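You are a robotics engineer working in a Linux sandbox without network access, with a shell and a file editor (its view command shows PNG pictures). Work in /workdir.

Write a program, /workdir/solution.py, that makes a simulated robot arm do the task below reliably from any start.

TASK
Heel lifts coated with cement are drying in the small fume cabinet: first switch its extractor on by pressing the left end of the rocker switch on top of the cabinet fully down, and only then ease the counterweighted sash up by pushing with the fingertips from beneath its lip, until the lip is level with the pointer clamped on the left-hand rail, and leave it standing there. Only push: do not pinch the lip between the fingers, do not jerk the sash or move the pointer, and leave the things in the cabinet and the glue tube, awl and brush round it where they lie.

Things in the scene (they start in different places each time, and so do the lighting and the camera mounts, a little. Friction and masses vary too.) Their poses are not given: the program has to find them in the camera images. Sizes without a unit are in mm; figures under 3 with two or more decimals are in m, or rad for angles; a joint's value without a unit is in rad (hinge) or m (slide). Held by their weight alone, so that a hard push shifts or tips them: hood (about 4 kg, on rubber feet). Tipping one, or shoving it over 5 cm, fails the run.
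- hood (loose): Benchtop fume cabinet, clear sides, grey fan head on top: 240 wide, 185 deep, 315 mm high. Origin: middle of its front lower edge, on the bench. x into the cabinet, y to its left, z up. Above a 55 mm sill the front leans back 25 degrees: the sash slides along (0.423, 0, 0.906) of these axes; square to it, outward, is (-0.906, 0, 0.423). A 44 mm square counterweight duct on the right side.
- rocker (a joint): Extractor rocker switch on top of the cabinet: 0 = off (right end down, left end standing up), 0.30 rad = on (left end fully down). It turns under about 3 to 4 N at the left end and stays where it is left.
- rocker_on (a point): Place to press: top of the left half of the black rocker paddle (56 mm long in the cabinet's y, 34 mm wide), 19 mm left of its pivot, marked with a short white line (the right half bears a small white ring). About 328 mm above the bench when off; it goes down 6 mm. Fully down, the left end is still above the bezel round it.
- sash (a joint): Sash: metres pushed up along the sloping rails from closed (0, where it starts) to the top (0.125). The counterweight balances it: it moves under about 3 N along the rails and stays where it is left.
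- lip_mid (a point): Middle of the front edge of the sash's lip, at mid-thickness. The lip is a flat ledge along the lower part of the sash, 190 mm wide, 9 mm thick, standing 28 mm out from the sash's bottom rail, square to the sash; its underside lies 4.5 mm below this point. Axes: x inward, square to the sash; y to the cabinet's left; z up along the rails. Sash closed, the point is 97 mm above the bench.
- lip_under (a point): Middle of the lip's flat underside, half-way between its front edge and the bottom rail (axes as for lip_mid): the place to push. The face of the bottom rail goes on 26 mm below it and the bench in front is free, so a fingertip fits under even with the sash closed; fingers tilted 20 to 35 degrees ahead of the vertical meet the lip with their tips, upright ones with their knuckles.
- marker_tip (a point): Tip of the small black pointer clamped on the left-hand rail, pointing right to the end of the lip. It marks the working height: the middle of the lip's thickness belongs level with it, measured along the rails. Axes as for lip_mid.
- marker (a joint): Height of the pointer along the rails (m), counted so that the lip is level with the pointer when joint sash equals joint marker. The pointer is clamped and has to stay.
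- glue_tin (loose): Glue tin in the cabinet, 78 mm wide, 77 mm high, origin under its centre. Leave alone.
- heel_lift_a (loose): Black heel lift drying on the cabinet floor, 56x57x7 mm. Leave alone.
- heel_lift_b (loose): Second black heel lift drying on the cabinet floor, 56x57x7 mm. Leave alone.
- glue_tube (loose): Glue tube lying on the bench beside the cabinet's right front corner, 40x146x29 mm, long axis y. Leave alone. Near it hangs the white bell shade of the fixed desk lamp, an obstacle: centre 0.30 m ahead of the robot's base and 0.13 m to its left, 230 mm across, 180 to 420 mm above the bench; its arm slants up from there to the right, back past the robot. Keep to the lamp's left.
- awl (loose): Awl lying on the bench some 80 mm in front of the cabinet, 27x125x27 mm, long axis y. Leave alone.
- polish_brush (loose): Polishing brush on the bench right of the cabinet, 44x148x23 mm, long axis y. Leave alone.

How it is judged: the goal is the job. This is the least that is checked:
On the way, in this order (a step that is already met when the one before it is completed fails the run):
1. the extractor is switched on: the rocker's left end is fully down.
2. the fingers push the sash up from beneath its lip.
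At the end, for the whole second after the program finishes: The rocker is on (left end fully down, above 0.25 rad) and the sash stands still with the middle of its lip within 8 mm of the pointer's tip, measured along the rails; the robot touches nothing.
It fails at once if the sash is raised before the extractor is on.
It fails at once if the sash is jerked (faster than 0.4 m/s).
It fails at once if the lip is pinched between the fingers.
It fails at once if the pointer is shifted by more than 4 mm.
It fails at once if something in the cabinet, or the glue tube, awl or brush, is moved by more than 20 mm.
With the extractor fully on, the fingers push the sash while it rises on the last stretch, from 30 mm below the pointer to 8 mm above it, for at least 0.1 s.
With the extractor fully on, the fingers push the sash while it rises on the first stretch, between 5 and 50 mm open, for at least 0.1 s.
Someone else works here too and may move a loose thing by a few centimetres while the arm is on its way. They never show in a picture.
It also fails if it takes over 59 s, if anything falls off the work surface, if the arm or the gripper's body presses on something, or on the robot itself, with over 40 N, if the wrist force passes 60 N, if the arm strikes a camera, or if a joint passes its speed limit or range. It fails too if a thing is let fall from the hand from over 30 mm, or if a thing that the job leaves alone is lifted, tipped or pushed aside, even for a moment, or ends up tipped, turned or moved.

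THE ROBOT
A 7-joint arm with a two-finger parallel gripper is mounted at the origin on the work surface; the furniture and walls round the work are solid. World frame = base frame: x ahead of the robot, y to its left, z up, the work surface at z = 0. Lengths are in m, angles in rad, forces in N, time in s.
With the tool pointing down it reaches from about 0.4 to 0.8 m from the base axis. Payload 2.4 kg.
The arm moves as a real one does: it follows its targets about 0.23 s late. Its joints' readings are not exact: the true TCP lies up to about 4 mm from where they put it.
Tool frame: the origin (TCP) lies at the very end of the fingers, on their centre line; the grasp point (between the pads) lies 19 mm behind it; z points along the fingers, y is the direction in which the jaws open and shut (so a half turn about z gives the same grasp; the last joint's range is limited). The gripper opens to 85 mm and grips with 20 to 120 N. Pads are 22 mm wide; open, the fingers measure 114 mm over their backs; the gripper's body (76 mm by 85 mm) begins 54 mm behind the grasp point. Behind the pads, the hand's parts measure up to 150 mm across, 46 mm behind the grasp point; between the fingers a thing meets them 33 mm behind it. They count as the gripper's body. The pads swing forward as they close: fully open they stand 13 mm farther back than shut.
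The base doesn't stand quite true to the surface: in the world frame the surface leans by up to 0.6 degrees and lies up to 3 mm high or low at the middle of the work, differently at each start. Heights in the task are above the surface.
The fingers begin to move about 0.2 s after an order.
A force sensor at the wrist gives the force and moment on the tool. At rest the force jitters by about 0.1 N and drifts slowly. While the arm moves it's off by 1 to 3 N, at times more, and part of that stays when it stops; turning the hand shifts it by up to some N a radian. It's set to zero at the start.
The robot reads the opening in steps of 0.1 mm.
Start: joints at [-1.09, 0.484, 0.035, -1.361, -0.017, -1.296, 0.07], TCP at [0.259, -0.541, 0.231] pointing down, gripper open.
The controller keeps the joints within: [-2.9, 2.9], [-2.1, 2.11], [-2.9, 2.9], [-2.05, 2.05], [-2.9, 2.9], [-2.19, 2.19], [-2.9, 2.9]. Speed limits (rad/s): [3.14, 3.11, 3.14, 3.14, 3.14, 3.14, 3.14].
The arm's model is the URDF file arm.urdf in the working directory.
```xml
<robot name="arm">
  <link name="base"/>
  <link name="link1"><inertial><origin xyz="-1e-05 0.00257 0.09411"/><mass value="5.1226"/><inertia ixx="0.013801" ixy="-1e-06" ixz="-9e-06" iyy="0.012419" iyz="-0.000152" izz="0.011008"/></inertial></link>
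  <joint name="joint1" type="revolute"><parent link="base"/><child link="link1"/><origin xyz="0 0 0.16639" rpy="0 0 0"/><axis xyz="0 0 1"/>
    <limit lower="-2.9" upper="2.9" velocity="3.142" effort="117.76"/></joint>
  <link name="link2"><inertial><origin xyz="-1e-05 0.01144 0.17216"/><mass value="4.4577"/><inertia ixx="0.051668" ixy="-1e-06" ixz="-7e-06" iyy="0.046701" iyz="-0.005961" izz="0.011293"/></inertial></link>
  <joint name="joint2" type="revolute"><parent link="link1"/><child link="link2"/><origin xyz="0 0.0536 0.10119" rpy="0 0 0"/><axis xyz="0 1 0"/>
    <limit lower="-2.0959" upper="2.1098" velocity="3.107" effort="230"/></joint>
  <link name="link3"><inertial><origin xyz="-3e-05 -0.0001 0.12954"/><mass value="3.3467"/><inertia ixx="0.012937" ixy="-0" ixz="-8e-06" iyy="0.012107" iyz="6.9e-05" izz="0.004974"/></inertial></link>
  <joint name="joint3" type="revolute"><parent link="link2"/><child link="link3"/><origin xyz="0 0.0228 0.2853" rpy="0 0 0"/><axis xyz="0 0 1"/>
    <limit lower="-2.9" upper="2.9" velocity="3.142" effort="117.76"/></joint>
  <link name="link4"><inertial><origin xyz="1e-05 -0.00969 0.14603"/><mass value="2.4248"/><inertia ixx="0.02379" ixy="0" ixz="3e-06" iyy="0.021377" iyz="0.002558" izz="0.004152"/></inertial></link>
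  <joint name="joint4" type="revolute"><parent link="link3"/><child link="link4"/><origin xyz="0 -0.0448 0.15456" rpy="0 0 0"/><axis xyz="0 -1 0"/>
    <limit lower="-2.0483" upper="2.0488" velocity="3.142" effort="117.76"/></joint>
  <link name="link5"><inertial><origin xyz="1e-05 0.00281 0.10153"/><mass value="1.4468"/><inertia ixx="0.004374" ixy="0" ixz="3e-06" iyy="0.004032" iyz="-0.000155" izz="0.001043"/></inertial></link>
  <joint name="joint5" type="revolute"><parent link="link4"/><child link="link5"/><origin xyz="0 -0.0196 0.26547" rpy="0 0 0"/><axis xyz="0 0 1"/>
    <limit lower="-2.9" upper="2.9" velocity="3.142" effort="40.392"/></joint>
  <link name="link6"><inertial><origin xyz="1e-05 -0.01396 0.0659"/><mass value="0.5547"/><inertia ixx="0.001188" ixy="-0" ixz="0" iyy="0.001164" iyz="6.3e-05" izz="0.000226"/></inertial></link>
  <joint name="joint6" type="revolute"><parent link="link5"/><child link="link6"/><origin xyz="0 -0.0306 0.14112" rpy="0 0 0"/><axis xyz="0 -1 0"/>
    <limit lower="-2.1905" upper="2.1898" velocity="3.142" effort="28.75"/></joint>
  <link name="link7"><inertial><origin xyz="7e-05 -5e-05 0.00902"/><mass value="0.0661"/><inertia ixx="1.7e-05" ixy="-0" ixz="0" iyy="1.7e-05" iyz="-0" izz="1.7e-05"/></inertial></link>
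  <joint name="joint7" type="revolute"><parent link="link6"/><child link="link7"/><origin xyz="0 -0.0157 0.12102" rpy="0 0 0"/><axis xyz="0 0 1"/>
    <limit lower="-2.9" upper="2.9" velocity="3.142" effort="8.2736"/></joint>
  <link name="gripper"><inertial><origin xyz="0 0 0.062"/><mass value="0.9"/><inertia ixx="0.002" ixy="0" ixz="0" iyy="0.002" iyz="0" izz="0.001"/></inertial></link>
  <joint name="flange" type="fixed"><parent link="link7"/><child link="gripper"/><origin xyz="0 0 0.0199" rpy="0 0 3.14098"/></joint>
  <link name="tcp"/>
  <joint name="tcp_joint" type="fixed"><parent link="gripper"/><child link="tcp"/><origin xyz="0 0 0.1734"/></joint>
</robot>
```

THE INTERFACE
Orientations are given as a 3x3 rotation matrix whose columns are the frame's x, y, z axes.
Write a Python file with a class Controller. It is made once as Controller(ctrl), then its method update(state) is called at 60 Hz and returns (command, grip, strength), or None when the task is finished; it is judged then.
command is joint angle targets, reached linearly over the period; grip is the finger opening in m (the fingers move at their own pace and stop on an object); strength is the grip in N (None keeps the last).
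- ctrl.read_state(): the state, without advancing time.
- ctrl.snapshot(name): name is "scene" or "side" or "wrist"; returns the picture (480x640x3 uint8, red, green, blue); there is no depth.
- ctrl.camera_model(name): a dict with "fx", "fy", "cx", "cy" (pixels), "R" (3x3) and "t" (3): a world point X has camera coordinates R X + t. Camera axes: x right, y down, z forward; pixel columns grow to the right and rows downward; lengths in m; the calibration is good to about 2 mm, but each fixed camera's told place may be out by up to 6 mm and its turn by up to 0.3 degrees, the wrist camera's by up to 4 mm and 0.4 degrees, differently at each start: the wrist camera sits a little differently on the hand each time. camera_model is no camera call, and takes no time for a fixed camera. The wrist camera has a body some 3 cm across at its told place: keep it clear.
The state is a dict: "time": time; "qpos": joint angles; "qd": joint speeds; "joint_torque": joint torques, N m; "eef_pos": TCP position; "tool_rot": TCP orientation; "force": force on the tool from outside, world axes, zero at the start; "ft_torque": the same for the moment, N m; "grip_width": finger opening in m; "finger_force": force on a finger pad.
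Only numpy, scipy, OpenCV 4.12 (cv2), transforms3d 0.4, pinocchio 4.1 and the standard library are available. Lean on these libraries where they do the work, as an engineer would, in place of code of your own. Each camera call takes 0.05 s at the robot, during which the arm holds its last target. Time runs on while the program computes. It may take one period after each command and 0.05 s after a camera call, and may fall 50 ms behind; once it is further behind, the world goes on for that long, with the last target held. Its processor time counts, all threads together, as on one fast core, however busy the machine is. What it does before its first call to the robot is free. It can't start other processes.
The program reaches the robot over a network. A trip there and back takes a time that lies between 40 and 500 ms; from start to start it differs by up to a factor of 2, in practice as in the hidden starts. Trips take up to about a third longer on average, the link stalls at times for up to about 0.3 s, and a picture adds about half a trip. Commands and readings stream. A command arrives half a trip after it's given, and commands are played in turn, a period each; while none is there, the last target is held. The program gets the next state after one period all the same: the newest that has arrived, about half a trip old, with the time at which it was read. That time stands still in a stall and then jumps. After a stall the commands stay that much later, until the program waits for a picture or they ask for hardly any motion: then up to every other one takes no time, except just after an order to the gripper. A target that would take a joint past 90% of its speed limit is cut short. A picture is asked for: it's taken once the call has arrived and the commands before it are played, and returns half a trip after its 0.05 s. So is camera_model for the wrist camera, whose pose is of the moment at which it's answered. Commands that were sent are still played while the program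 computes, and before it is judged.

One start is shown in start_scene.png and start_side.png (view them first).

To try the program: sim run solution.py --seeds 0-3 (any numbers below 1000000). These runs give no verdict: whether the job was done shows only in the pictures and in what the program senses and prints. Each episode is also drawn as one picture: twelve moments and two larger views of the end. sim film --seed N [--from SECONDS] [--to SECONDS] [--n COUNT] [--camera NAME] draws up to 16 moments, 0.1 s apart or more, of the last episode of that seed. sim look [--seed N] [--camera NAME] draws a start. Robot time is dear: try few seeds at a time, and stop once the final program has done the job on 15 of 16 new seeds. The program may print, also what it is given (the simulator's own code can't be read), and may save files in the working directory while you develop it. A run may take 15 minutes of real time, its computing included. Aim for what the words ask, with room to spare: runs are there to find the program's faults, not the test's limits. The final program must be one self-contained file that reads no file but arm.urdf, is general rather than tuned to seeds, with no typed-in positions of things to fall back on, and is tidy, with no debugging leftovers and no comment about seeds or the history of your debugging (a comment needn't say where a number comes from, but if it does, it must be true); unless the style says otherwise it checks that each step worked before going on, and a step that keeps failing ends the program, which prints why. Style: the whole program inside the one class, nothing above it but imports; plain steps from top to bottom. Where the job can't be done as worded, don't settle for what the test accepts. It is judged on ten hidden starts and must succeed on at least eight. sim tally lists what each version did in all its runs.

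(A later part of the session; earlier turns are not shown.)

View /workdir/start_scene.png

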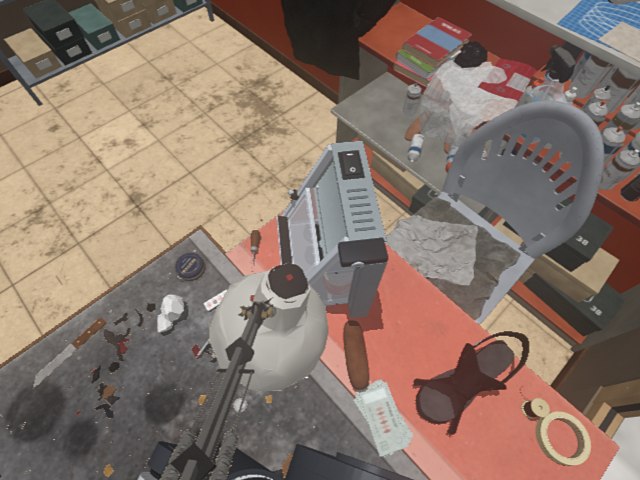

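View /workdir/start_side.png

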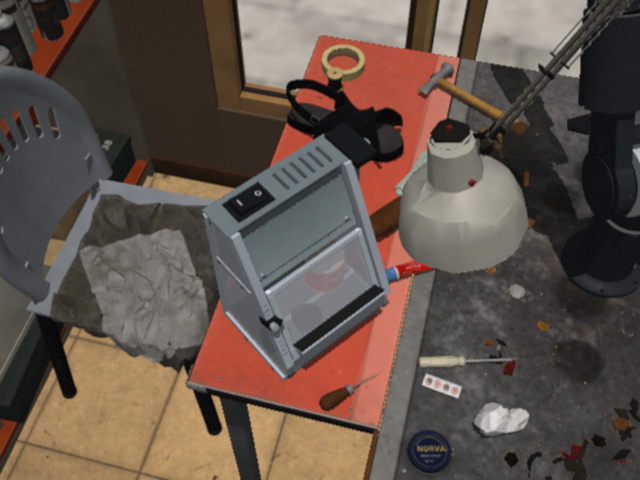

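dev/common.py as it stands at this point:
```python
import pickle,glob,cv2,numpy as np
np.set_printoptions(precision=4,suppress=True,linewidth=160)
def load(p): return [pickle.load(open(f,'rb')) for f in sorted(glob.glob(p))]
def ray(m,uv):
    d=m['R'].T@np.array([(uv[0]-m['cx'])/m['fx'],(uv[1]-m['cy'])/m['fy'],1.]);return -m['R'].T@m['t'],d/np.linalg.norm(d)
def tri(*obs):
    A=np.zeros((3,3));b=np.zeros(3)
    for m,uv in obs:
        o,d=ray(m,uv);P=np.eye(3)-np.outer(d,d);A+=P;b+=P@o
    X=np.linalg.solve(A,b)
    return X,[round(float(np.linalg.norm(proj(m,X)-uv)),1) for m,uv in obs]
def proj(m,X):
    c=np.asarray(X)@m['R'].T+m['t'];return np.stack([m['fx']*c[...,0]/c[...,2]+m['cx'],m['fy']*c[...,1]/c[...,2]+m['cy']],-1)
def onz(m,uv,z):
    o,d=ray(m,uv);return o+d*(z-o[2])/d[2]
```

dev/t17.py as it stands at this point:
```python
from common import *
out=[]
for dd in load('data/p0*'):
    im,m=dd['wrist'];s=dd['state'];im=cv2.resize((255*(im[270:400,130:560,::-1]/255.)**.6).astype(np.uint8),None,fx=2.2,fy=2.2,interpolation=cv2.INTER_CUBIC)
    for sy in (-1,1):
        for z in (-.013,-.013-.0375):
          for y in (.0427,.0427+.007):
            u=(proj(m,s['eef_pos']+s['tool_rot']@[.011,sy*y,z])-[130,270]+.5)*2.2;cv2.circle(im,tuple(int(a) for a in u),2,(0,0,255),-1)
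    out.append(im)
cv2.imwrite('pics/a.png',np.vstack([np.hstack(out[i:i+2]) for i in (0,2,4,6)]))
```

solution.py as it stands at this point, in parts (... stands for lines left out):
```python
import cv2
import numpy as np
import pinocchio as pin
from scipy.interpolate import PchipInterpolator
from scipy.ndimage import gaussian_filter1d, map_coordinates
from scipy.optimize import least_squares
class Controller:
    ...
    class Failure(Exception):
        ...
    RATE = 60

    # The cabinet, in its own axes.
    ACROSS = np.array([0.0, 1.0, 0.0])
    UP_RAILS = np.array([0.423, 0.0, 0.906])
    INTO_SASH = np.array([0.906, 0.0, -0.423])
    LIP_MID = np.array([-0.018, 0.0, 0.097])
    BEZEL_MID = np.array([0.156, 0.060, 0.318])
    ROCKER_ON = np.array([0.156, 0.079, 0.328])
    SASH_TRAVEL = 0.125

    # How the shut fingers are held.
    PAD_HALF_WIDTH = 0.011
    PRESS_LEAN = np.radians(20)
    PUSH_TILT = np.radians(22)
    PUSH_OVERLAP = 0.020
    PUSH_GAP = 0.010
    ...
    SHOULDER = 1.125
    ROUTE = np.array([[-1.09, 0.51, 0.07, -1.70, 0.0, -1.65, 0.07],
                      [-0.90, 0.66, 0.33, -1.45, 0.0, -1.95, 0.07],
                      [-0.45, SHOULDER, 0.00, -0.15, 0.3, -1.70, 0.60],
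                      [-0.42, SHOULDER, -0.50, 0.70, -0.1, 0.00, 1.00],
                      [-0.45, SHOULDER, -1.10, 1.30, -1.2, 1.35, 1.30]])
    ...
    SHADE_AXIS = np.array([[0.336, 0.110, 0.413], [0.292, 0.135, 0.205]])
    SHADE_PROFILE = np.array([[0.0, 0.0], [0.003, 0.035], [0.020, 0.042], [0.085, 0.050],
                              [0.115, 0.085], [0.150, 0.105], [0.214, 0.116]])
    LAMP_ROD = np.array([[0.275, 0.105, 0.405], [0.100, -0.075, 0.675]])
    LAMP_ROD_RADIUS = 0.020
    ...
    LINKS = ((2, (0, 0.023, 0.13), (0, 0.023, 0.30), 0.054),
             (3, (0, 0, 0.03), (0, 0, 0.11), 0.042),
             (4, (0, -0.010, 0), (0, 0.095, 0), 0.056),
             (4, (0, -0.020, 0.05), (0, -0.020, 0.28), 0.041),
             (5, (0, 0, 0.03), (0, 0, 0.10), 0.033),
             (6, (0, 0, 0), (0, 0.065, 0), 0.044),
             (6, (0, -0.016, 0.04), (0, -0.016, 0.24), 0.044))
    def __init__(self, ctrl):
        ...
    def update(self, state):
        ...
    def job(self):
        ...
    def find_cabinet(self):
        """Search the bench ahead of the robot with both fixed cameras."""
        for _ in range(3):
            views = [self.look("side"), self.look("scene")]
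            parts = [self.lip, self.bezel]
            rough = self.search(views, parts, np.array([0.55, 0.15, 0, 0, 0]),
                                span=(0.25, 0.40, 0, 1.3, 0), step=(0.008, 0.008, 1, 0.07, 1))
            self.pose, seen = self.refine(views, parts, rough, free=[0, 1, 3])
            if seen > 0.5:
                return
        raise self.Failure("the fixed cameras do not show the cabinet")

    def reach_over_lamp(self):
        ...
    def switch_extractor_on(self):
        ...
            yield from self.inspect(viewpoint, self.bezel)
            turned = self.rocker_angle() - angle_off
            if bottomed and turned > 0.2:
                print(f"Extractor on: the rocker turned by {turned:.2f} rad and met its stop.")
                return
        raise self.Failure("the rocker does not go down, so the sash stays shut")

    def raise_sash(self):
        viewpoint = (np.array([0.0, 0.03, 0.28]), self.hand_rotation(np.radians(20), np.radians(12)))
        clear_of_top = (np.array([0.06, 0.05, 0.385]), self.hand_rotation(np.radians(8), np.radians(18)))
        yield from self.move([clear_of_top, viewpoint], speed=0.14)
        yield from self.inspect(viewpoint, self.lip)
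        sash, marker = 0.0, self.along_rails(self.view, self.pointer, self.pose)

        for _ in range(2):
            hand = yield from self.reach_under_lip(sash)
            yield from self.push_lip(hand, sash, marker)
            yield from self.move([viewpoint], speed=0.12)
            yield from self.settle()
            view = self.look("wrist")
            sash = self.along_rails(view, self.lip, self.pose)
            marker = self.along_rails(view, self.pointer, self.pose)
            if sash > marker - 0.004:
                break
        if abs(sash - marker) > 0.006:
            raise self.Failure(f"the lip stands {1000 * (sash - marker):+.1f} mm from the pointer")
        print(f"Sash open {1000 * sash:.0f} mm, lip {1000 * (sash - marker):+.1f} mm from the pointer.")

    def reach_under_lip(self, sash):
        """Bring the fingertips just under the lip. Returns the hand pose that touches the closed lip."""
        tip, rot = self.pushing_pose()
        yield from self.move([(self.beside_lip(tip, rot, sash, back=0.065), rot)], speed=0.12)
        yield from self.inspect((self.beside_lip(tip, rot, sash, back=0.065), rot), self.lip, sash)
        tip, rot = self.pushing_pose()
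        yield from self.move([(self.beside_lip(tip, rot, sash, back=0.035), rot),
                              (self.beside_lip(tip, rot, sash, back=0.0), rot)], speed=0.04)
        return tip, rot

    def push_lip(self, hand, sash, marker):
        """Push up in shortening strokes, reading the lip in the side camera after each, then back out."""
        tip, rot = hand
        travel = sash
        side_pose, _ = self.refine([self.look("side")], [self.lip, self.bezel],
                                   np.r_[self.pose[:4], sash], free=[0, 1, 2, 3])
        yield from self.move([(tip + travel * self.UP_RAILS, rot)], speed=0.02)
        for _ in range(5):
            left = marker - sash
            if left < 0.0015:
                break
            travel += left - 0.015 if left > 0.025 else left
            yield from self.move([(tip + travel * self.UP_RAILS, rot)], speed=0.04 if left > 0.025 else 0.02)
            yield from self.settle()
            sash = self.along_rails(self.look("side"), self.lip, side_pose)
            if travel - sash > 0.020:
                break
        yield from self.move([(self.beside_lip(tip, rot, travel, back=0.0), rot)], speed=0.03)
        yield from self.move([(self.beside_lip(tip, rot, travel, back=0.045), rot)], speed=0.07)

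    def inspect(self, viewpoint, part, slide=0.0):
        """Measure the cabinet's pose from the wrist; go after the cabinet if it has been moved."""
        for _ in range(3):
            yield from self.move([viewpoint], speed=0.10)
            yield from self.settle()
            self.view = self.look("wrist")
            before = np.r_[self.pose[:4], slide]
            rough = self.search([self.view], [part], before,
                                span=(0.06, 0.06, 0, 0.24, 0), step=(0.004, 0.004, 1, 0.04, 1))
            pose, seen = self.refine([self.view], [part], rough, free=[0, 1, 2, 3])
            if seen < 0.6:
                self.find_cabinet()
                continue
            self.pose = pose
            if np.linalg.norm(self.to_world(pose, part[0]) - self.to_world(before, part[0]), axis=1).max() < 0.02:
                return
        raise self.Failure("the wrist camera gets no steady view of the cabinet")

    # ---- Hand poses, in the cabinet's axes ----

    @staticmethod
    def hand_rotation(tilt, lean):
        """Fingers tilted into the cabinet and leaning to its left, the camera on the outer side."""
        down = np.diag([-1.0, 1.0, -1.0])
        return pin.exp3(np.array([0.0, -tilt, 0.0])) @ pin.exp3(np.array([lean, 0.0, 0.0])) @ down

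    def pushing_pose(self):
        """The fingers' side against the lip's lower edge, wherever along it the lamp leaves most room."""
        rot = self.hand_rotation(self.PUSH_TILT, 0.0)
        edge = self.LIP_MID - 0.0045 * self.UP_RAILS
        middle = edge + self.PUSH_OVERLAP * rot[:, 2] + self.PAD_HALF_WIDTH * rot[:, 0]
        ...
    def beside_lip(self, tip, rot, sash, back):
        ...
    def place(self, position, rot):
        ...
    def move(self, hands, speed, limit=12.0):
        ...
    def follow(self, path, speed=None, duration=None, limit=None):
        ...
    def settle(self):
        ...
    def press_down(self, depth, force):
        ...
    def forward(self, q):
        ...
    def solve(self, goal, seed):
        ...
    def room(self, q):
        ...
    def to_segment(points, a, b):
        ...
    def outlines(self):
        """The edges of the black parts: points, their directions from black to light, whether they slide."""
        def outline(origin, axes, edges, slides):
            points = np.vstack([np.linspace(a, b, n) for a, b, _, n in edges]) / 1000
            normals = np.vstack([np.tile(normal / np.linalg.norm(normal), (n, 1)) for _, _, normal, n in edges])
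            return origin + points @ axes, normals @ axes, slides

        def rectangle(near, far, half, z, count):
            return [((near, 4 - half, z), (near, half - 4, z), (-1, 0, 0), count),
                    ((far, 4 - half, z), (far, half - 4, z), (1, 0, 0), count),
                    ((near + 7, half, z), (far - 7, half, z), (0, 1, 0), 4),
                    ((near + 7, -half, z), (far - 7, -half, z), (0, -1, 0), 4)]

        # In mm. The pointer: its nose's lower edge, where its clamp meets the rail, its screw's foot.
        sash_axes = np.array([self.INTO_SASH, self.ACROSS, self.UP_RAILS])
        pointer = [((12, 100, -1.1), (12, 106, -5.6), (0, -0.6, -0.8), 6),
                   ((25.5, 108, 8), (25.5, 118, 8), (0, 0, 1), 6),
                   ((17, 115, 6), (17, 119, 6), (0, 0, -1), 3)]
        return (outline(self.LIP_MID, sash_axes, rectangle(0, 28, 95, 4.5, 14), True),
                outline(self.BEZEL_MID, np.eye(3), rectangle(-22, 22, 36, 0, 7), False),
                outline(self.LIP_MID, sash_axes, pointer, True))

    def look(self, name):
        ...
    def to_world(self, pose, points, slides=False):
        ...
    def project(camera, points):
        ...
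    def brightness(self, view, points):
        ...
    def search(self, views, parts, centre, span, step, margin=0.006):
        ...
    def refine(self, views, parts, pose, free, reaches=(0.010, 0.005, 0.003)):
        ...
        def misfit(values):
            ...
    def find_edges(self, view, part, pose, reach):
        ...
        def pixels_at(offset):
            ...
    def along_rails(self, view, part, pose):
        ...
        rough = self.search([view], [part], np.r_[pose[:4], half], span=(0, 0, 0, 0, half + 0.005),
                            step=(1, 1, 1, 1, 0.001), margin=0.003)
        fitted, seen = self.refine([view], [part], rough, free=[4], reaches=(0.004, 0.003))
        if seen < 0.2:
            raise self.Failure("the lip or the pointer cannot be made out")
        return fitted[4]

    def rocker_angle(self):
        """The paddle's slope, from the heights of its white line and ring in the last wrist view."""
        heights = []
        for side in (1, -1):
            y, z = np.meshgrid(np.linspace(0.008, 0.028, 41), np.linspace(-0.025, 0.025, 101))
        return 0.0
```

```bash
cd /workdir; python - <<'E'
s=open('solution.py').read()
i=s.index('    def rocker_angle')
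s=s[:i]+'''    def rocker_angle(self):
        """The paddle's slope, from the parallax between its white line and ring in the last wrist view."""
        x, y = np.meshgrid(np.linspace(-0.014, 0.014, 57), np.linspace(-0.030, 0.030, 121))
        grid = self.BEZEL_MID + np.c_[x.ravel(), y.ravel(), np.full(x.size, 0.007)]
        world = self.to_world(self.pose, grid)
        paddle = np.log(self.brightness(self.view, world) + 10).reshape(x.shape)
        white = cv2.morphologyEx(paddle, cv2.MORPH_TOPHAT, np.ones((15, 15), np.uint8)) > 0.6
        halves = [(white & (side * y > 0.005)).ravel() for side in (1, -1)]
        if min(half.sum() for half in halves) < 20:
            raise self.Failure("the marks on the rocker cannot be made out")
        line, ring = (world[half].mean(axis=0) for half in halves)
        camera = self.view[1]
        sight = line + ring + 2 * camera["R"].T @ camera["t"]
        parallax = 2 * sight[:2] / sight[2]
        level = 0.038 * np.array([-np.sin(self.pose[3]), np.cos(self.pose[3])])
        return ((line - ring)[:2] - level) @ parallax / (parallax @ parallax) / 0.019
'''
open('solution.py','w').write(s)
E
cat > dev/off.py <<'E'
from common import *
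import sys,time;sys.path.insert(0,'.')
from solution import Controller
class Fake:
    def __init__(s):s.v={}
    def read_state(s):return dict(qpos=np.zeros(7),grip_width=0.08)
    def snapshot(s,n):return s.v[n][0]
    def camera_model(s,n):return s.v[n][1]
f=Fake();c=Controller(f)
def view(im,m): f.v['x']=(im,m);return c.look('x')
def draw(im,m,items,k=4,box=None):
    U=[c.project(m,c.to_world(p,part[0],part[2])) for part,p in items]
    A=np.vstack(U);mid=(A.min(0)+A.max(0))/2;h=int(box or (A.max(0)-A.min(0)).max()/2+10);k=480/(2*h+1);mid=mid.round()
    o=cv2.resize((255*(cv2.getRectSubPix(im,(2*h+1,2*h+1),tuple(mid))[:,:,::-1]/255.)**.6).astype(np.uint8),(480,480),interpolation=cv2.INTER_CUBIC)
    for u in A: cv2.circle(o,tuple(np.round((u-mid+h+.5)*k-.5).astype(int).tolist()),2,(0,0,255),-1)
    return o
def sheet(ims,n=4,name='pics/a.png'):
    ims=list(ims)
    while len(ims)%n:ims.append(0*ims[0])
    cv2.imwrite(name,np.vstack([np.hstack(ims[i:i+n]) for i in range(0,len(ims),n)]))
if __name__=='__main__':
  ims=[]
  for d in load('data/p0*'):
    f.v=d;t=time.time();c.find_cabinet();v=c.look('side');dt=time.time()-t
    sp,seen=c.refine([v],[c.lip,c.bezel],c.pose,[0,1,2,3]);mk=c.along_rails(v,c.pointer,sp)
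    print(c.pose,round(dt,2),c.refine([v,c.look('scene')],[c.lip,c.bezel],c.pose,[0,1,3])[1].round(2),sp,round(seen,2),mk.round(4),c.along_rails(v,c.lip,sp).round(4))
    ims.append(draw(*d['side'],[(c.lip,sp),(c.bezel,sp),(c.pointer,np.r_[sp[:4],mk])]))
  d=load('data/p3*')[-1]['shots'];f.v={'scene':d[0][1:3],'side':d[1][1:3]};c.find_cabinet();p0=c.pose;print(p0)
  for i,part in ((5,c.bezel),(7,c.bezel),(9,c.lip),(11,c.lip),(13,c.lip),(17,c.lip),(19,c.lip)):
    v=c.view=view(*d[i][1:3]);t=time.time();r=c.search([v],[part],p0,(.06,.06,0,.24,0),(.004,.004,1,.04,1));p,seen=c.refine([v],[part],r,[0,1,2,3]);c.pose=p
    print(i,r,p,round(seen,2),round(time.time()-t,2),c.rocker_angle() if i<8 else '')
    ims.append(draw(*d[i][1:3],[(part,p)]))
    if 8<i<14: mk=c.along_rails(v,c.pointer,p);print('   marker',mk);ims.append(draw(*d[i][1:3],[(c.pointer,np.r_[p[:4],mk])],box=30))
  sheet(ims,5)
E
python dev/off.py
```

View /workdir/pics/a.png

```text
[ 0.4526  0.2941  0.     -0.6     0.    ] 1.06 0.74 [ 0.4557  0.2835 -0.0204 -0.6032  0.    ] 1.0 0.0575 0.0001
Traceback (most recent call last):
  File "/workdir/dev/off.py", line 24, in <module>
    f.v=d;t=time.time();c.find_cabinet();v=c.look('side');dt=time.time()-t
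                        ~~~~~~~~~~~~~~^^
  File "/workdir/solution.py", line 105, in find_cabinet
    raise self.Failure("the fixed cameras do not show the cabinet")
solution.Controller.Failure: the fixed cameras do not show the cabinet
```

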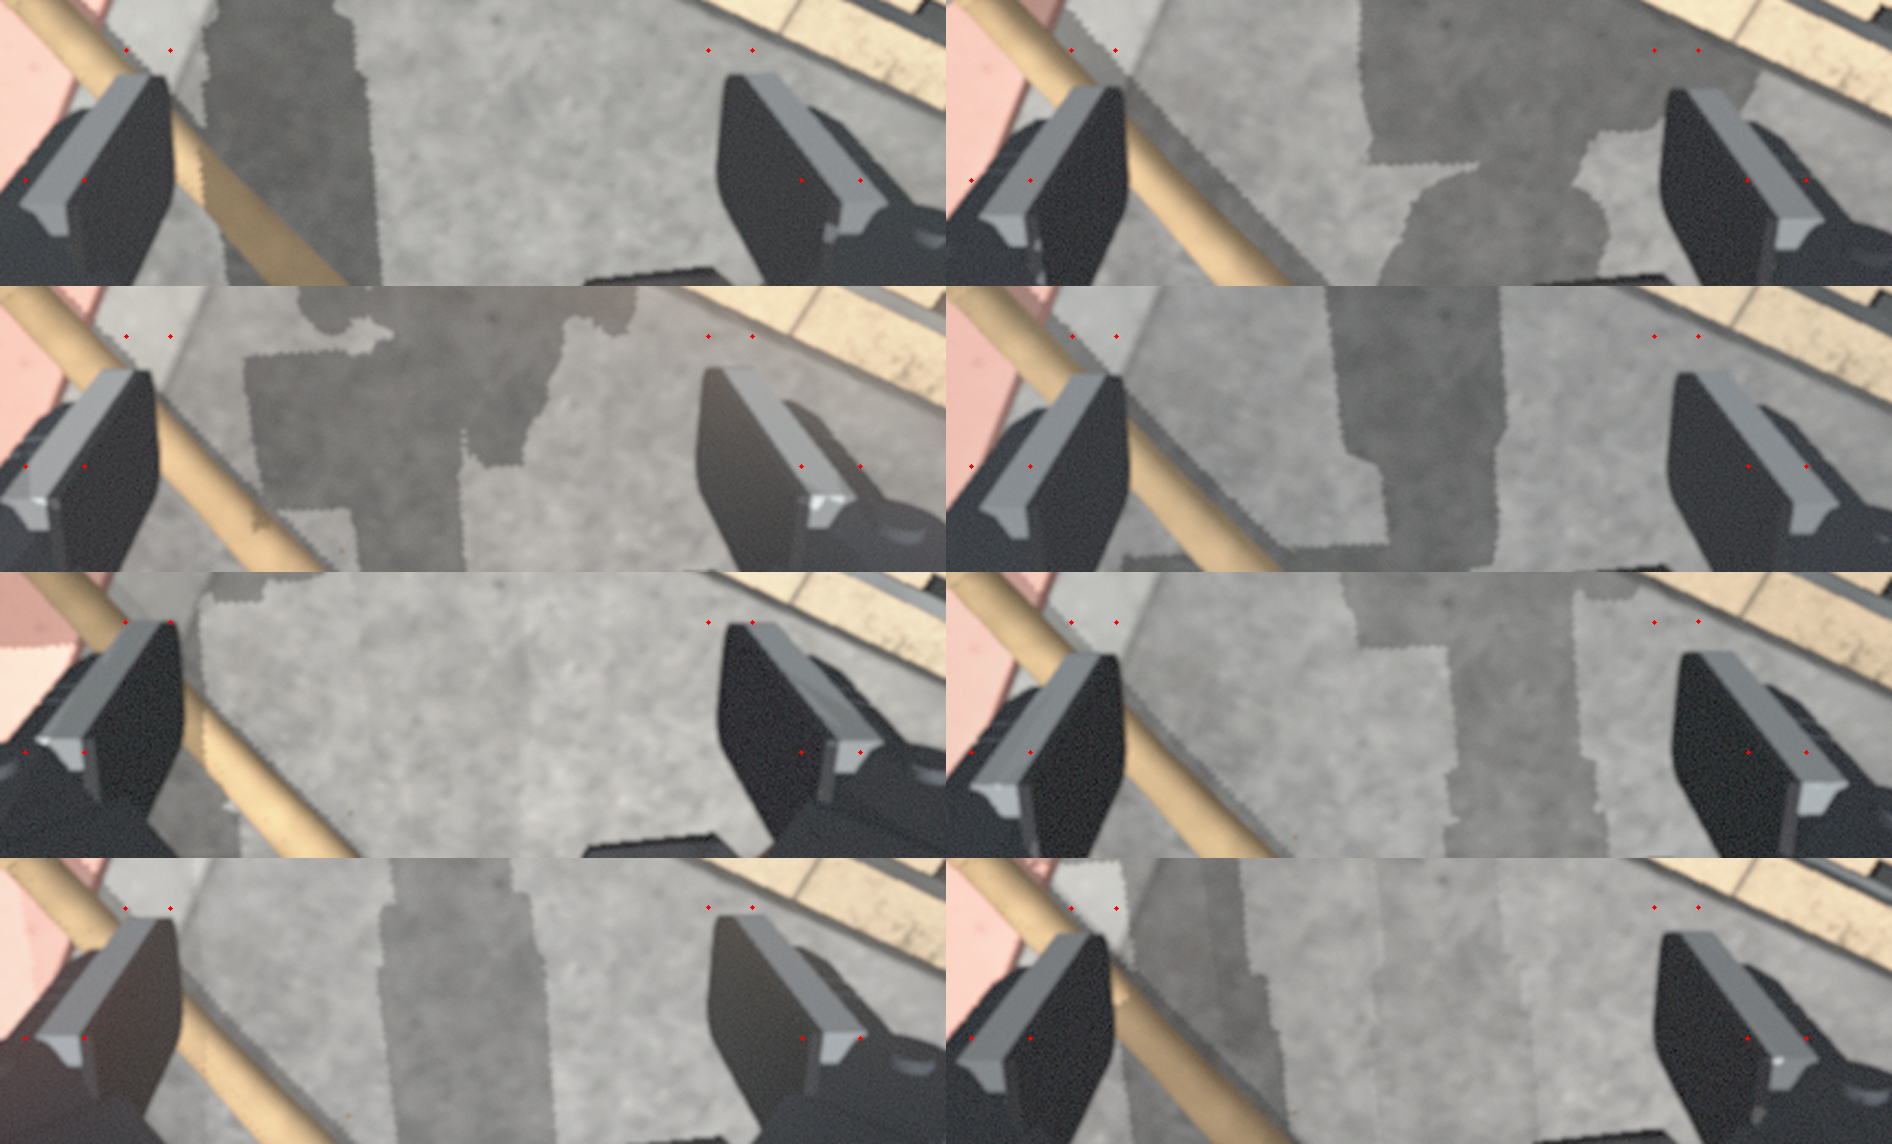

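```bash
cd /workdir; python - <<'E'
s=open('solution.py').read()
s=s.replace('''            self.pose, seen = self.refine(views, parts, rough, free=[0, 1, 3])
            if seen > 0.5:
                return
''','''            fits = [self.refine([view], parts, rough, free=[0, 1, 3]) for view in views]
            poses = [pose for pose, seen in fits if seen > 0.6]
            if poses:
                self.pose = np.mean(poses, axis=0)
                return
''')
open('solution.py','w').write(s)
E
python dev/off.py; cat > dev/cal.py <<'E'
from off import *
from scipy.optimize import least_squares
# joint fit of model corrections over many views; each view has its own pose
V=[]
for d in load('data/p0*'):
    f.v=d;c.find_cabinet()
    for n in ('side','scene'):
        v=c.look(n);p,seen=c.refine([v],[c.lip,c.bezel],c.pose,[0,1,3]);V.append((v,p,[0,1],.004))
d=load('data/p3*')[-1]['shots'];f.v={'scene':d[0][1:3],'side':d[1][1:3]};c.find_cabinet();p0=c.pose
for i,ps in ((5,[0,1]),(7,[1]),(9,[0,1]),(11,[0]),(13,[0]),(17,[0]),(19,[0])):
    v=view(*d[i][1:3]);parts=[(c.lip,c.bezel)[k] for k in ps];r=c.search([v],parts,p0,(.03,.03,0,.1,0),(.002,.002,1,.02,1));p,seen=c.refine([v],parts,r,[0,1,2,3]);V.append((v,p,ps,.004))
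F=[]
for v,p,ps,sz in V:
    e=[]
    for k in ps:
        part=(c.lip,c.bezel)[k];cam,P,sl,px,ac=c.find_edges(v,part,p,.004);N=np.array([part[1][np.argmin(np.linalg.norm(part[0]-q,axis=1))] for q in P]).reshape(-1,3)
        ok=(px>2).all(1)&(px[:,0]<637);e.append((k,cam,P[ok],N[ok],px[ok],ac[ok]))
    F.append(e)
def res(x):
    r=[]
    for j,e in enumerate(F):
        p=np.r_[x[8+4*j:12+4*j],0];r.append([p[2]/.006*.5])
        for k,cam,P,N,px,ac in e:
            if k: Q=P+x[:3]+N*np.where(abs(N[:,1])>.5,x[3],x[4])[:,None]
            else: Q=P+N*np.where(abs(N[:,1])>.5,x[5],np.where(N[:,0]<0,x[6],x[7]))[:,None]
            r.append(((c.project(cam,c.to_world(p,Q))-px)*ac).sum(1))
    r.append(x[5:8]/.0005);r.append([(x[6]+x[7]*0)/.0002])
    return np.concatenate(r)
r=least_squares(res,np.r_[np.zeros(8),np.concatenate([v[1][:4] for v in V])],loss='cauchy',f_scale=.5,x_scale=.001)
print(r.x[:8]*1000,np.median(abs(r.fun)));print(r.x[8:].reshape(-1,4))
E
python dev/cal.py
```

View /workdir/pics/a.png

```text
[ 0.453   0.2945  0.     -0.6003  0.    ] 1.07 0.74 [ 0.4558  0.2831 -0.0208 -0.6022  0.    ] 1.0 0.0576 -0.0
[ 0.4843  0.3011  0.     -0.4591  0.    ] 0.94 0.47 [ 0.4958  0.2935 -0.0255 -0.4837  0.    ] 1.0 0.0573 0.0002
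[ 0.4695  0.3104  0.     -0.3749  0.    ] 0.89 0.84 [ 0.4716  0.3035 -0.0136 -0.3779  0.    ] 1.0 0.0572 0.0001
[ 0.4499  0.2966  0.     -0.4618  0.    ] 1.0 0.72 [ 0.4514  0.2879 -0.0184 -0.4664  0.    ] 1.0 0.1073 0.0004
[ 0.4801  0.3022  0.     -0.5611  0.    ] 0.89 0.84 [ 0.484   0.2961 -0.0167 -0.5798  0.    ] 1.0 0.1032 -0.0
[ 0.4655  0.2865  0.     -0.5168  0.    ] 0.91 0.85 [ 0.4676  0.2789 -0.0127 -0.5254  0.    ] 1.0 0.0755 -0.0
[ 0.485   0.2899  0.     -0.6143  0.    ] 0.96 0.89 [ 0.4902  0.2807 -0.016  -0.6202  0.    ] 1.0 0.0697 0.0
[ 0.4704  0.3072  0.     -0.5705  0.    ] 0.96 0.81 [ 0.4771  0.3033 -0.0149 -0.5976  0.    ] 1.0 0.0864 0.0004
[ 0.4499  0.2966  0.     -0.4617  0.    ]
5 [ 0.4499  0.2846  0.     -0.3817  0.    ] [ 0.4477  0.295   0.0095 -0.4521  0.    ] 0.82 0.03 -0.053119162364261736
7 [ 0.4499  0.2766  0.     -0.3817  0.    ] [ 0.4467  0.2954  0.0091 -0.4507  0.    ] 0.73 0.03 -0.054000066195111565
9 [ 0.4539  0.2926  0.     -0.4217  0.    ] [ 0.452   0.2922  0.0004 -0.4565  0.    ] 1.0 0.04 
   marker 0.10475895069820695
11 [ 0.4539  0.2886  0.     -0.4617  0.    ] [ 0.452   0.2929  0.001  -0.4571  0.    ] 1.0 0.03 
   marker 0.1057611813436677
13 [ 0.4539  0.2966  0.     -0.4617  0.    ] [ 0.4509  0.293   0.005  -0.4407  0.    ] 1.0 0.04 
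   marker 0.10631158511426572
17 [ 0.4539  0.2926  0.     -0.4217  0.    ] [ 0.4517  0.2963  0.0027 -0.4728  0.    ] 0.53 0.05 
19 [ 0.4539  0.2886  0.     -0.4617  0.    ] [ 0.4493  0.3028  0.0072 -0.6225  0.    ] 0.11 0.05 
[-3.1419 -0.0281 -0.7533 -0.4338  0.4077 -0.9281 -0.01   -1.2463] 0.21076915719716985
[[ 0.4541  0.293  -0.0027 -0.6001]
 [ 0.4542  0.2952 -0.0127 -0.5572]
 [ 0.4931  0.3041 -0.0038 -0.4746]
 [ 0.484   0.303  -0.0059 -0.4717]
 [ 0.4705  0.3107  0.0006 -0.3755]
 [ 0.4739  0.3127 -0.0018 -0.389 ]
 [ 0.4498  0.2952 -0.0032 -0.4596]
 [ 0.4522  0.2922  0.0042 -0.4739]
 [ 0.4824  0.3031 -0.0019 -0.5731]
 [ 0.4849  0.3038 -0.0039 -0.566 ]
 [ 0.4663  0.2857  0.001  -0.5211]
 [ 0.4684  0.2868  0.0011 -0.5231]
 [ 0.4887  0.2887 -0.0013 -0.6178]
 [ 0.4857  0.2902  0.0005 -0.6253]
 [ 0.4754  0.3091 -0.0019 -0.5912]
 [ 0.4736  0.3097 -0.0049 -0.5812]
 [ 0.4529  0.2919  0.0028 -0.4504]
 [ 0.4511  0.2923  0.0051 -0.4476]
 [ 0.4529  0.2924  0.0017 -0.4511]
 [ 0.452   0.2929  0.0061 -0.4519]
 [ 0.4506  0.2938  0.0074 -0.4459]
 [ 0.446   0.2936  0.0107 -0.3954]
 [ 0.4479  0.305   0.0106 -0.6135]]
```

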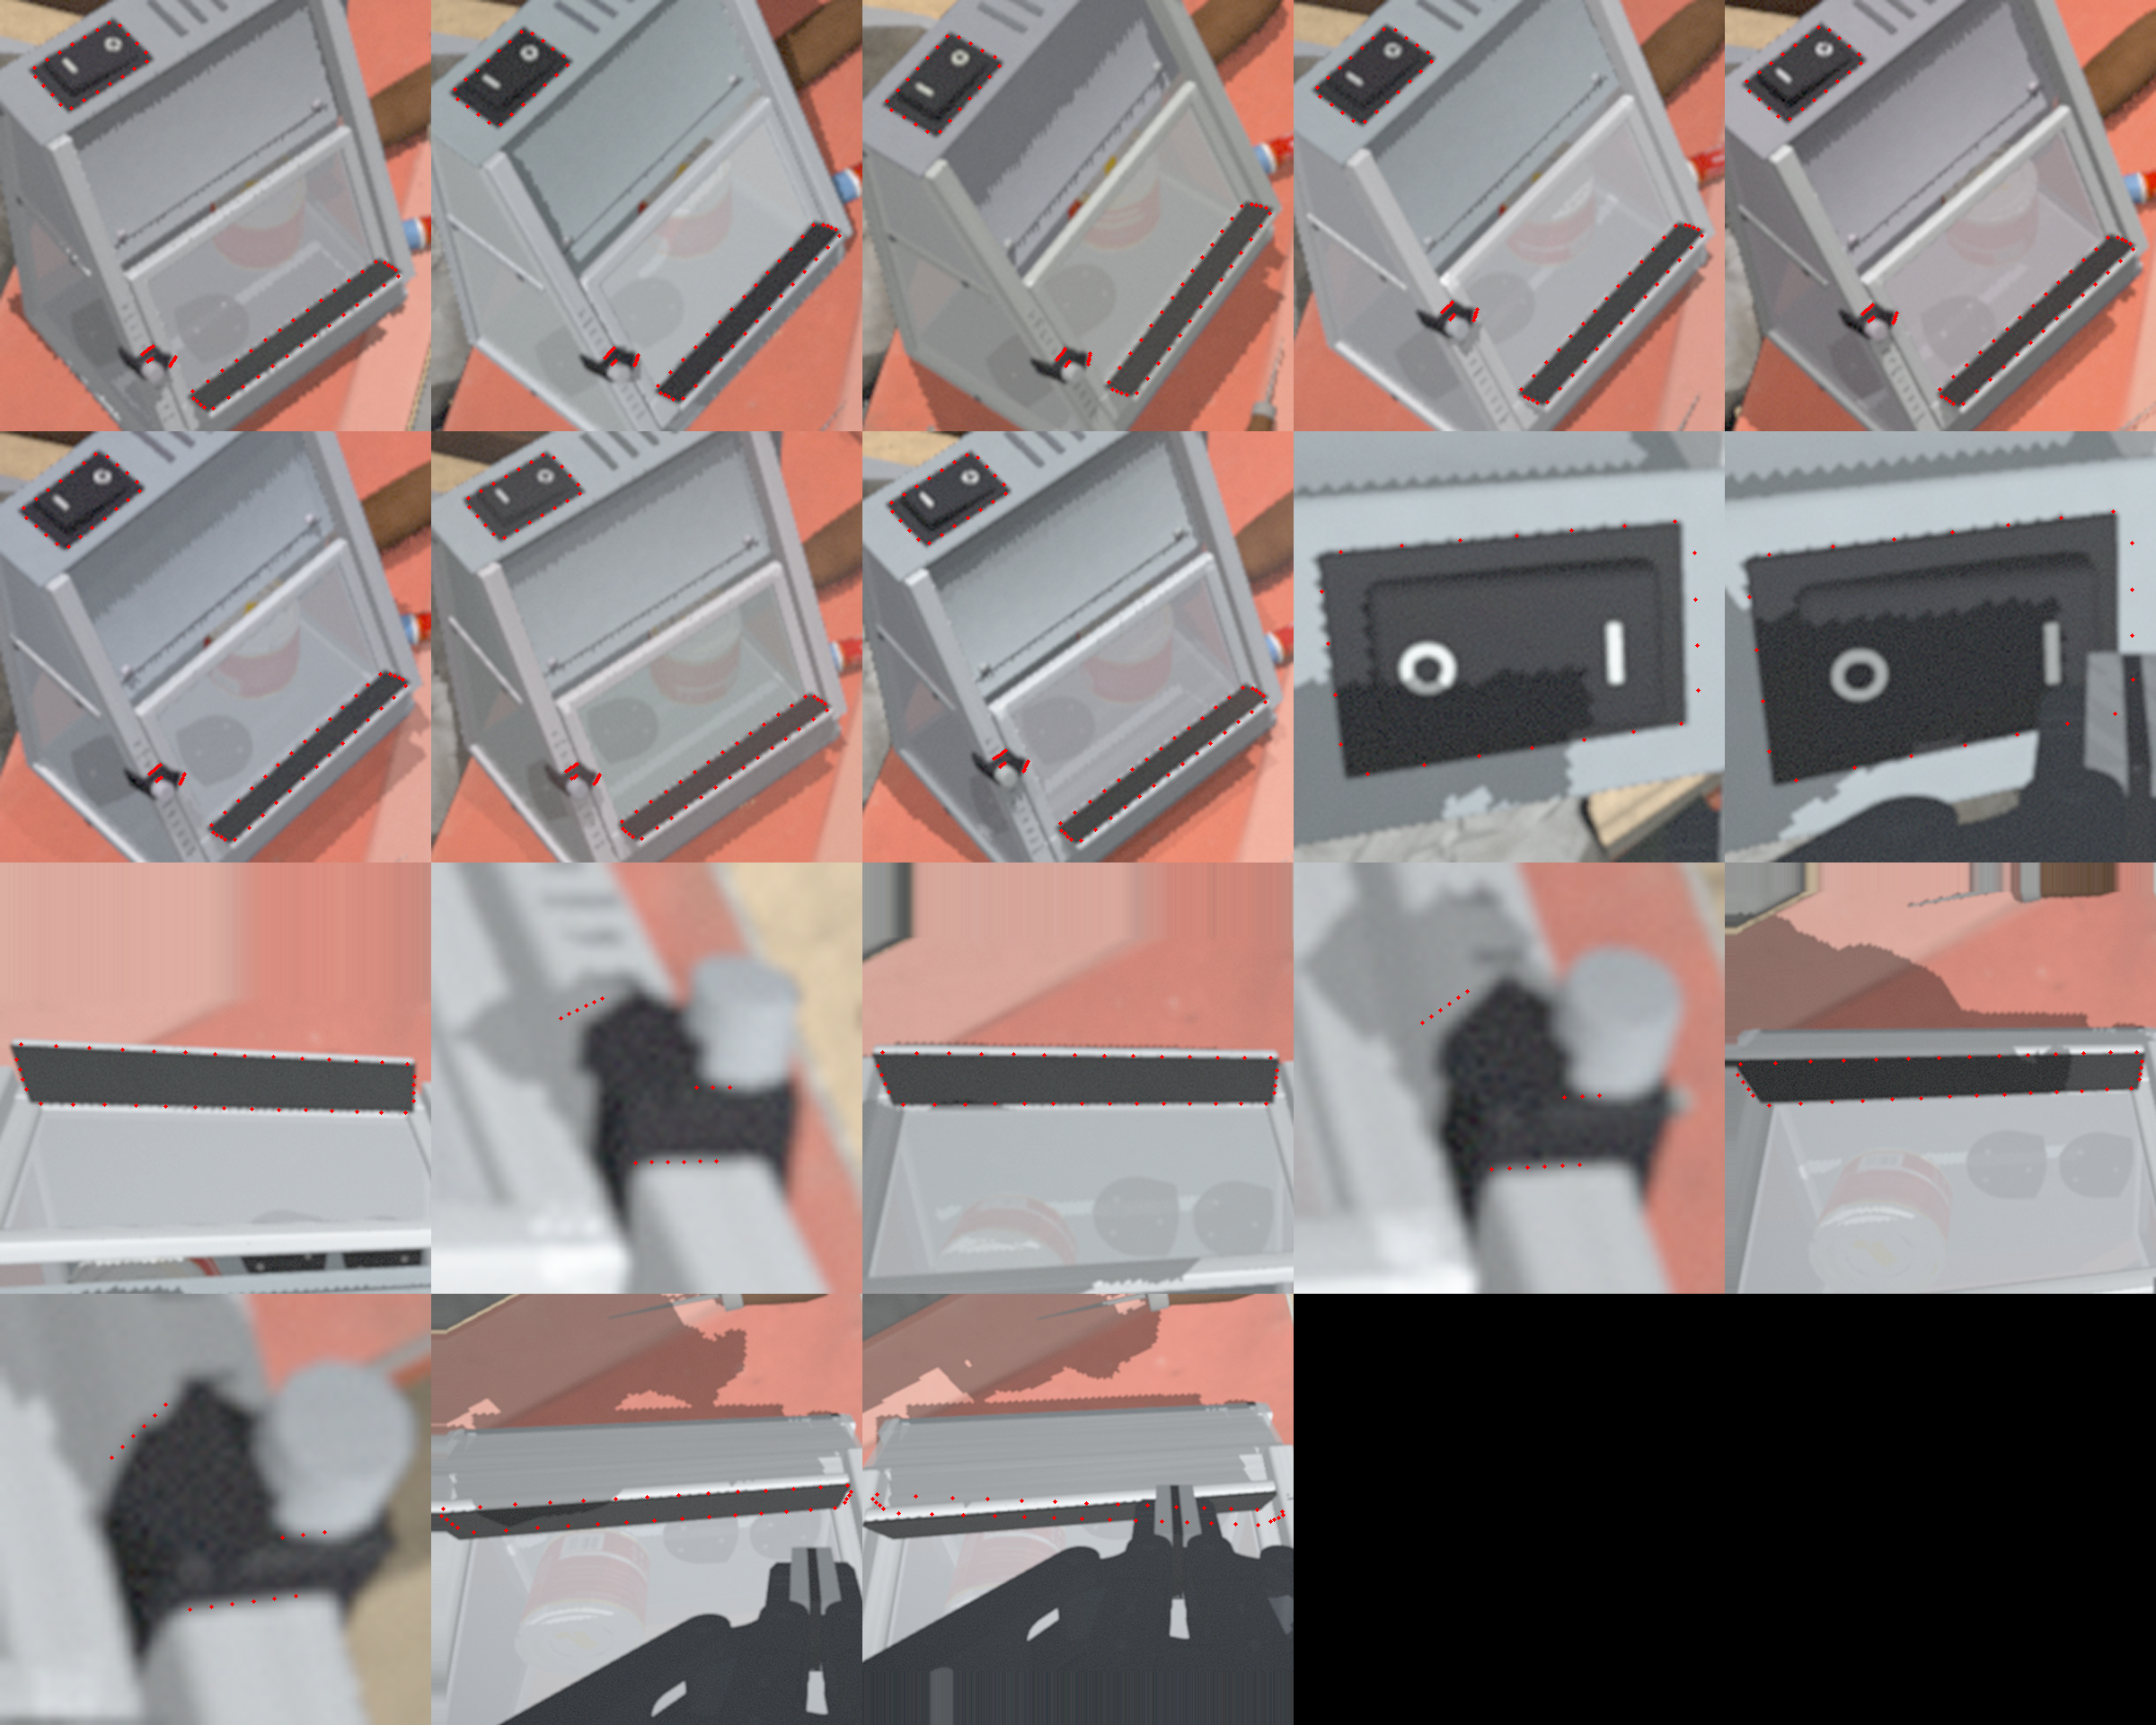

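```bash
cd /workdir; python - <<'E'
s=open('solution.py').read()
s=s.replace('[0.156, 0.060, 0.318]','[0.153, 0.060, 0.317]').replace('[0.156, 0.079, 0.328]','[0.153, 0.079, 0.328]')
s=s.replace('rectangle(0, 28, 95, 4.5, 14)','rectangle(0.3, 27.3, 94, 4.5, 14)').replace('rectangle(-22, 22, 36, 0, 7)','rectangle(-22.7, 22.7, 35.2, 0, 7)')
s=s.replace('((12, 100, -1.1), (12, 106, -5.6)','((13, 101, -1.1), (13, 107, -5.6)').replace('((17, 115, 6), (17, 119, 6)','((17, 116, 6), (17, 120, 6)').replace('((25.5, 108, 8), (25.5, 118, 8)','((25.5, 109, 8), (25.5, 119, 8)')
a=s.index('    def raise_sash');b=s.index('    # ---- Hand poses')
s=s[:a]+'''    def raise_sash(self):
        viewpoint = (np.array([0.0, 0.03, 0.28]), self.hand_rotation(np.radians(20), np.radians(12)))
        clear_of_top = (np.array([0.06, 0.05, 0.385]), self.hand_rotation(np.radians(8), np.radians(18)))
        yield from self.move([clear_of_top, viewpoint], speed=0.14)

        sash = 0.0
        for _ in range(3):
            yield from self.inspect(viewpoint, self.lip, sash)
            marker = self.along_rails(self.view, self.pointer, self.pose)
            side_pose = self.seen_from_side(self.pose, sash)
            tip, rot = self.pushing_pose()
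            yield from self.move([(self.beside_lip(tip, rot, sash, back=0.05), rot)], speed=0.12)
            if self.shift(self.seen_from_side(side_pose, sash), side_pose, self.lip) > 0.004:
                continue
            yield from self.move([(self.beside_lip(tip, rot, sash, back=0.0), rot)], speed=0.04)
            yield from self.push_lip(tip, rot, sash, marker, side_pose)

            yield from self.move([viewpoint], speed=0.12)
            yield from self.settle()
            view = self.look("wrist")
            sash = self.along_rails(view, self.lip, self.pose)
            above = sash - self.along_rails(view, self.pointer, self.pose)
            if above > 0.006:
                raise self.Failure(f"the lip has gone {1000 * above:.1f} mm past the pointer")
            if above > -0.004:
                print(f"Sash open {1000 * sash:.0f} mm, its lip {1000 * above:+.1f} mm from the pointer.")
                return
        raise self.Failure("the lip does not come up to the pointer")

    def push_lip(self, tip, rot, sash, marker, side_pose):
        """Push up in shortening strokes, reading the lip in the side camera after each, then back out."""
        travel = sash
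        yield from self.move([(tip + travel * self.UP_RAILS, rot)], speed=0.02)
        for _ in range(5):
            left = marker - sash
            if left < 0.0015 or travel - sash > 0.020:
                break
            travel += left - 0.018 if left > 0.035 else left
            yield from self.move([(tip + travel * self.UP_RAILS, rot)], speed=0.04 if left > 0.035 else 0.02)
            yield from self.settle()
            sash = self.along_rails(self.look("side"), self.lip, side_pose)
        yield from self.move([(self.beside_lip(tip, rot, travel, back=0.0), rot)], speed=0.03)
        yield from self.move([(self.beside_lip(tip, rot, travel, back=0.045), rot)], speed=0.07)

    def inspect(self, viewpoint, part, slide=0.0):
        """Measure the cabinet's pose from the wrist; go after the cabinet if it has been moved."""
        for _ in range(3):
            yield from self.move([viewpoint], speed=0.10)
            yield from self.settle()
            self.view = self.look("wrist")
            before = np.r_[self.pose[:4], slide]
            rough = self.search([self.view], [part], before,
                                span=(0.06, 0.06, 0, 0.24, 0), step=(0.004, 0.004, 1, 0.04, 1))
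            pose, seen = self.refine([self.view], [part], rough, free=[0, 1, 2, 3])
            if seen < 0.6:
                self.pose = self.seen_from_side(self.pose, slide)
                continue
            self.pose = pose
            if self.shift(pose, before, part) < 0.02:
                return
        raise self.Failure("the wrist camera gets no steady view of the cabinet")

    def seen_from_side(self, near, sash):
        """The cabinet's pose as the side camera has it."""
        views, parts = [self.look("side")], [self.lip, self.bezel]
        rough = self.search(views, parts, np.r_[near[:4], sash],
                            span=(0.06, 0.06, 0, 0.24, 0), step=(0.005, 0.005, 1, 0.04, 1))
        pose, seen = self.refine(views, parts, rough, free=[0, 1, 3])
        if seen < 0.3:
            raise self.Failure("the side camera has lost the cabinet")
        return pose

    def shift(self, pose, other, part):
        """The farthest that a point of the part lies apart between two poses."""
        return np.linalg.norm(self.to_world(pose, part[0]) - self.to_world(other, part[0]), axis=1).max()

'''+s[b:]
open('solution.py','w').write(s)
E
python dev/off.py | tail -11
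cat > dev/wrap.py <<'E'

import pickle, time
_C=Controller
class Controller(_C):
    def __init__(s,ctrl):
        s.D=dict(shots=[],log=[]);s.t0=time.time();super().__init__(ctrl)
    def dump(s): pickle.dump(s.D,open('data/r_%d.pkl'%(s.t0*1000),'wb'))
    def update(s,st):
        r=super().update(st);s.D['log'].append((st,s.target.copy()))
        if r is None: s.dump();print('file',int(s.t0*1000),'min room',round(min(s.room(l[0]['qpos']) for l in s.D['log'][400::10] or s.D['log'][:1]),4))
        return r
    def look(s,n):
        im=s.ctrl.snapshot(n);m=s.ctrl.camera_model(n);s.D['shots'].append((n,im,m,s.state,s.pose))
        return cv2.GaussianBlur(im.astype(np.float32).mean(axis=2),(0,0),.6),m
    def refine(s,views,parts,pose,free,**k):
        r=super().refine(views,parts,pose,free,**k);print('%.1f'%s.state['time'],len(s.D['shots'])-1,s.D['shots'][-1][0],[len(p[0]) for p in parts],r[0].round(4),round(r[1],2));return r
    def rocker_angle(s):
        r=super().rocker_angle();print('   rocker',round(r,3));return r
    def pushing_pose(s):
        r=super().pushing_pose();print('   push at',r[0].round(3));return r
E
cat > dev/extra.py <<'E'
    def job(s):
        yield from super().job()
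        s.grip=0.085
        m=s.along_rails(s.view,s.pointer,s.pose)
        for d,a,b in (((-.075,.07,.13),22,15),((-.08,.085,.10),25,20),((-.05,.11,.17),15,18)):
            yield from s.move([(np.array(d)+m*s.UP_RAILS,s.hand_rotation(np.radians(a),np.radians(b)))],speed=.12)
            yield from s.settle();s.look('wrist')
E
cat solution.py dev/wrap.py dev/extra.py > dev/run.py; sim run dev/run.py --seeds 0
```

```text
[ 0.4514  0.2961  0.     -0.4705  0.    ]
5 [ 0.4514  0.2921  0.     -0.4705  0.    ] [ 0.4515  0.2922  0.0058 -0.4506  0.    ] 1.0 0.03 -0.08080337913603035
7 [ 0.4514  0.2921  0.     -0.4705  0.    ] [ 0.4509  0.2926  0.0059 -0.4509  0.    ] 0.86 0.03 -0.09285776094866101
9 [ 0.4514  0.2921  0.     -0.4305  0.    ] [ 0.4523  0.2922  0.0058 -0.4541  0.    ] 1.0 0.03 
   marker 0.10341606477509457
11 [ 0.4554  0.2921  0.     -0.4705  0.    ] [ 0.4516  0.2932  0.0063 -0.4527  0.    ] 1.0 0.03 
   marker 0.10444046301054767
13 [ 0.4514  0.2921  0.     -0.4305  0.    ] [ 0.4505  0.2943  0.0059 -0.4525  0.    ] 0.92 0.03 
   marker 0.1050407815853253
17 [ 0.4554  0.2961  0.     -0.4705  0.    ] [ 0.4525  0.3004  0.0038 -0.4891  0.    ] 0.47 0.04 
19 [ 0.4554  0.2921  0.     -0.4305  0.    ] [ 0.4504  0.3064  0.0095 -0.6838  0.    ] 0.17 0.04 
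seed 0: ran (27.73 s, 1.25 s of it while the program computed)
  peaks (forces smoothed over 0.04 s; joint_speed as a share of its limit): {'wrist_N': 46.8, 'joint_speed': 0.56}
  printed:
    0.0 1 scene [36, 22] [ 0.4491  0.2978  0.     -0.4643  0.    ] 1.0
    0.0 1 scene [36, 22] [ 0.4538  0.2944  0.     -0.4768  0.    ] 0.76
    8.9 2 wrist [22] [ 0.4516  0.2921  0.0056 -0.4504  0.    ] 1.0
       rocker -0.046
    17.3 3 wrist [22] [ 0.4516  0.2922  0.0061 -0.4501  0.    ] 1.0
       rocker 0.107
    Stopped at 26.3 s: the hand met something in its way
    file 1799224058455 min room 0.0476
seed 0 drawn, picture: /workdir/pics/film_13_0.png
1 run
```

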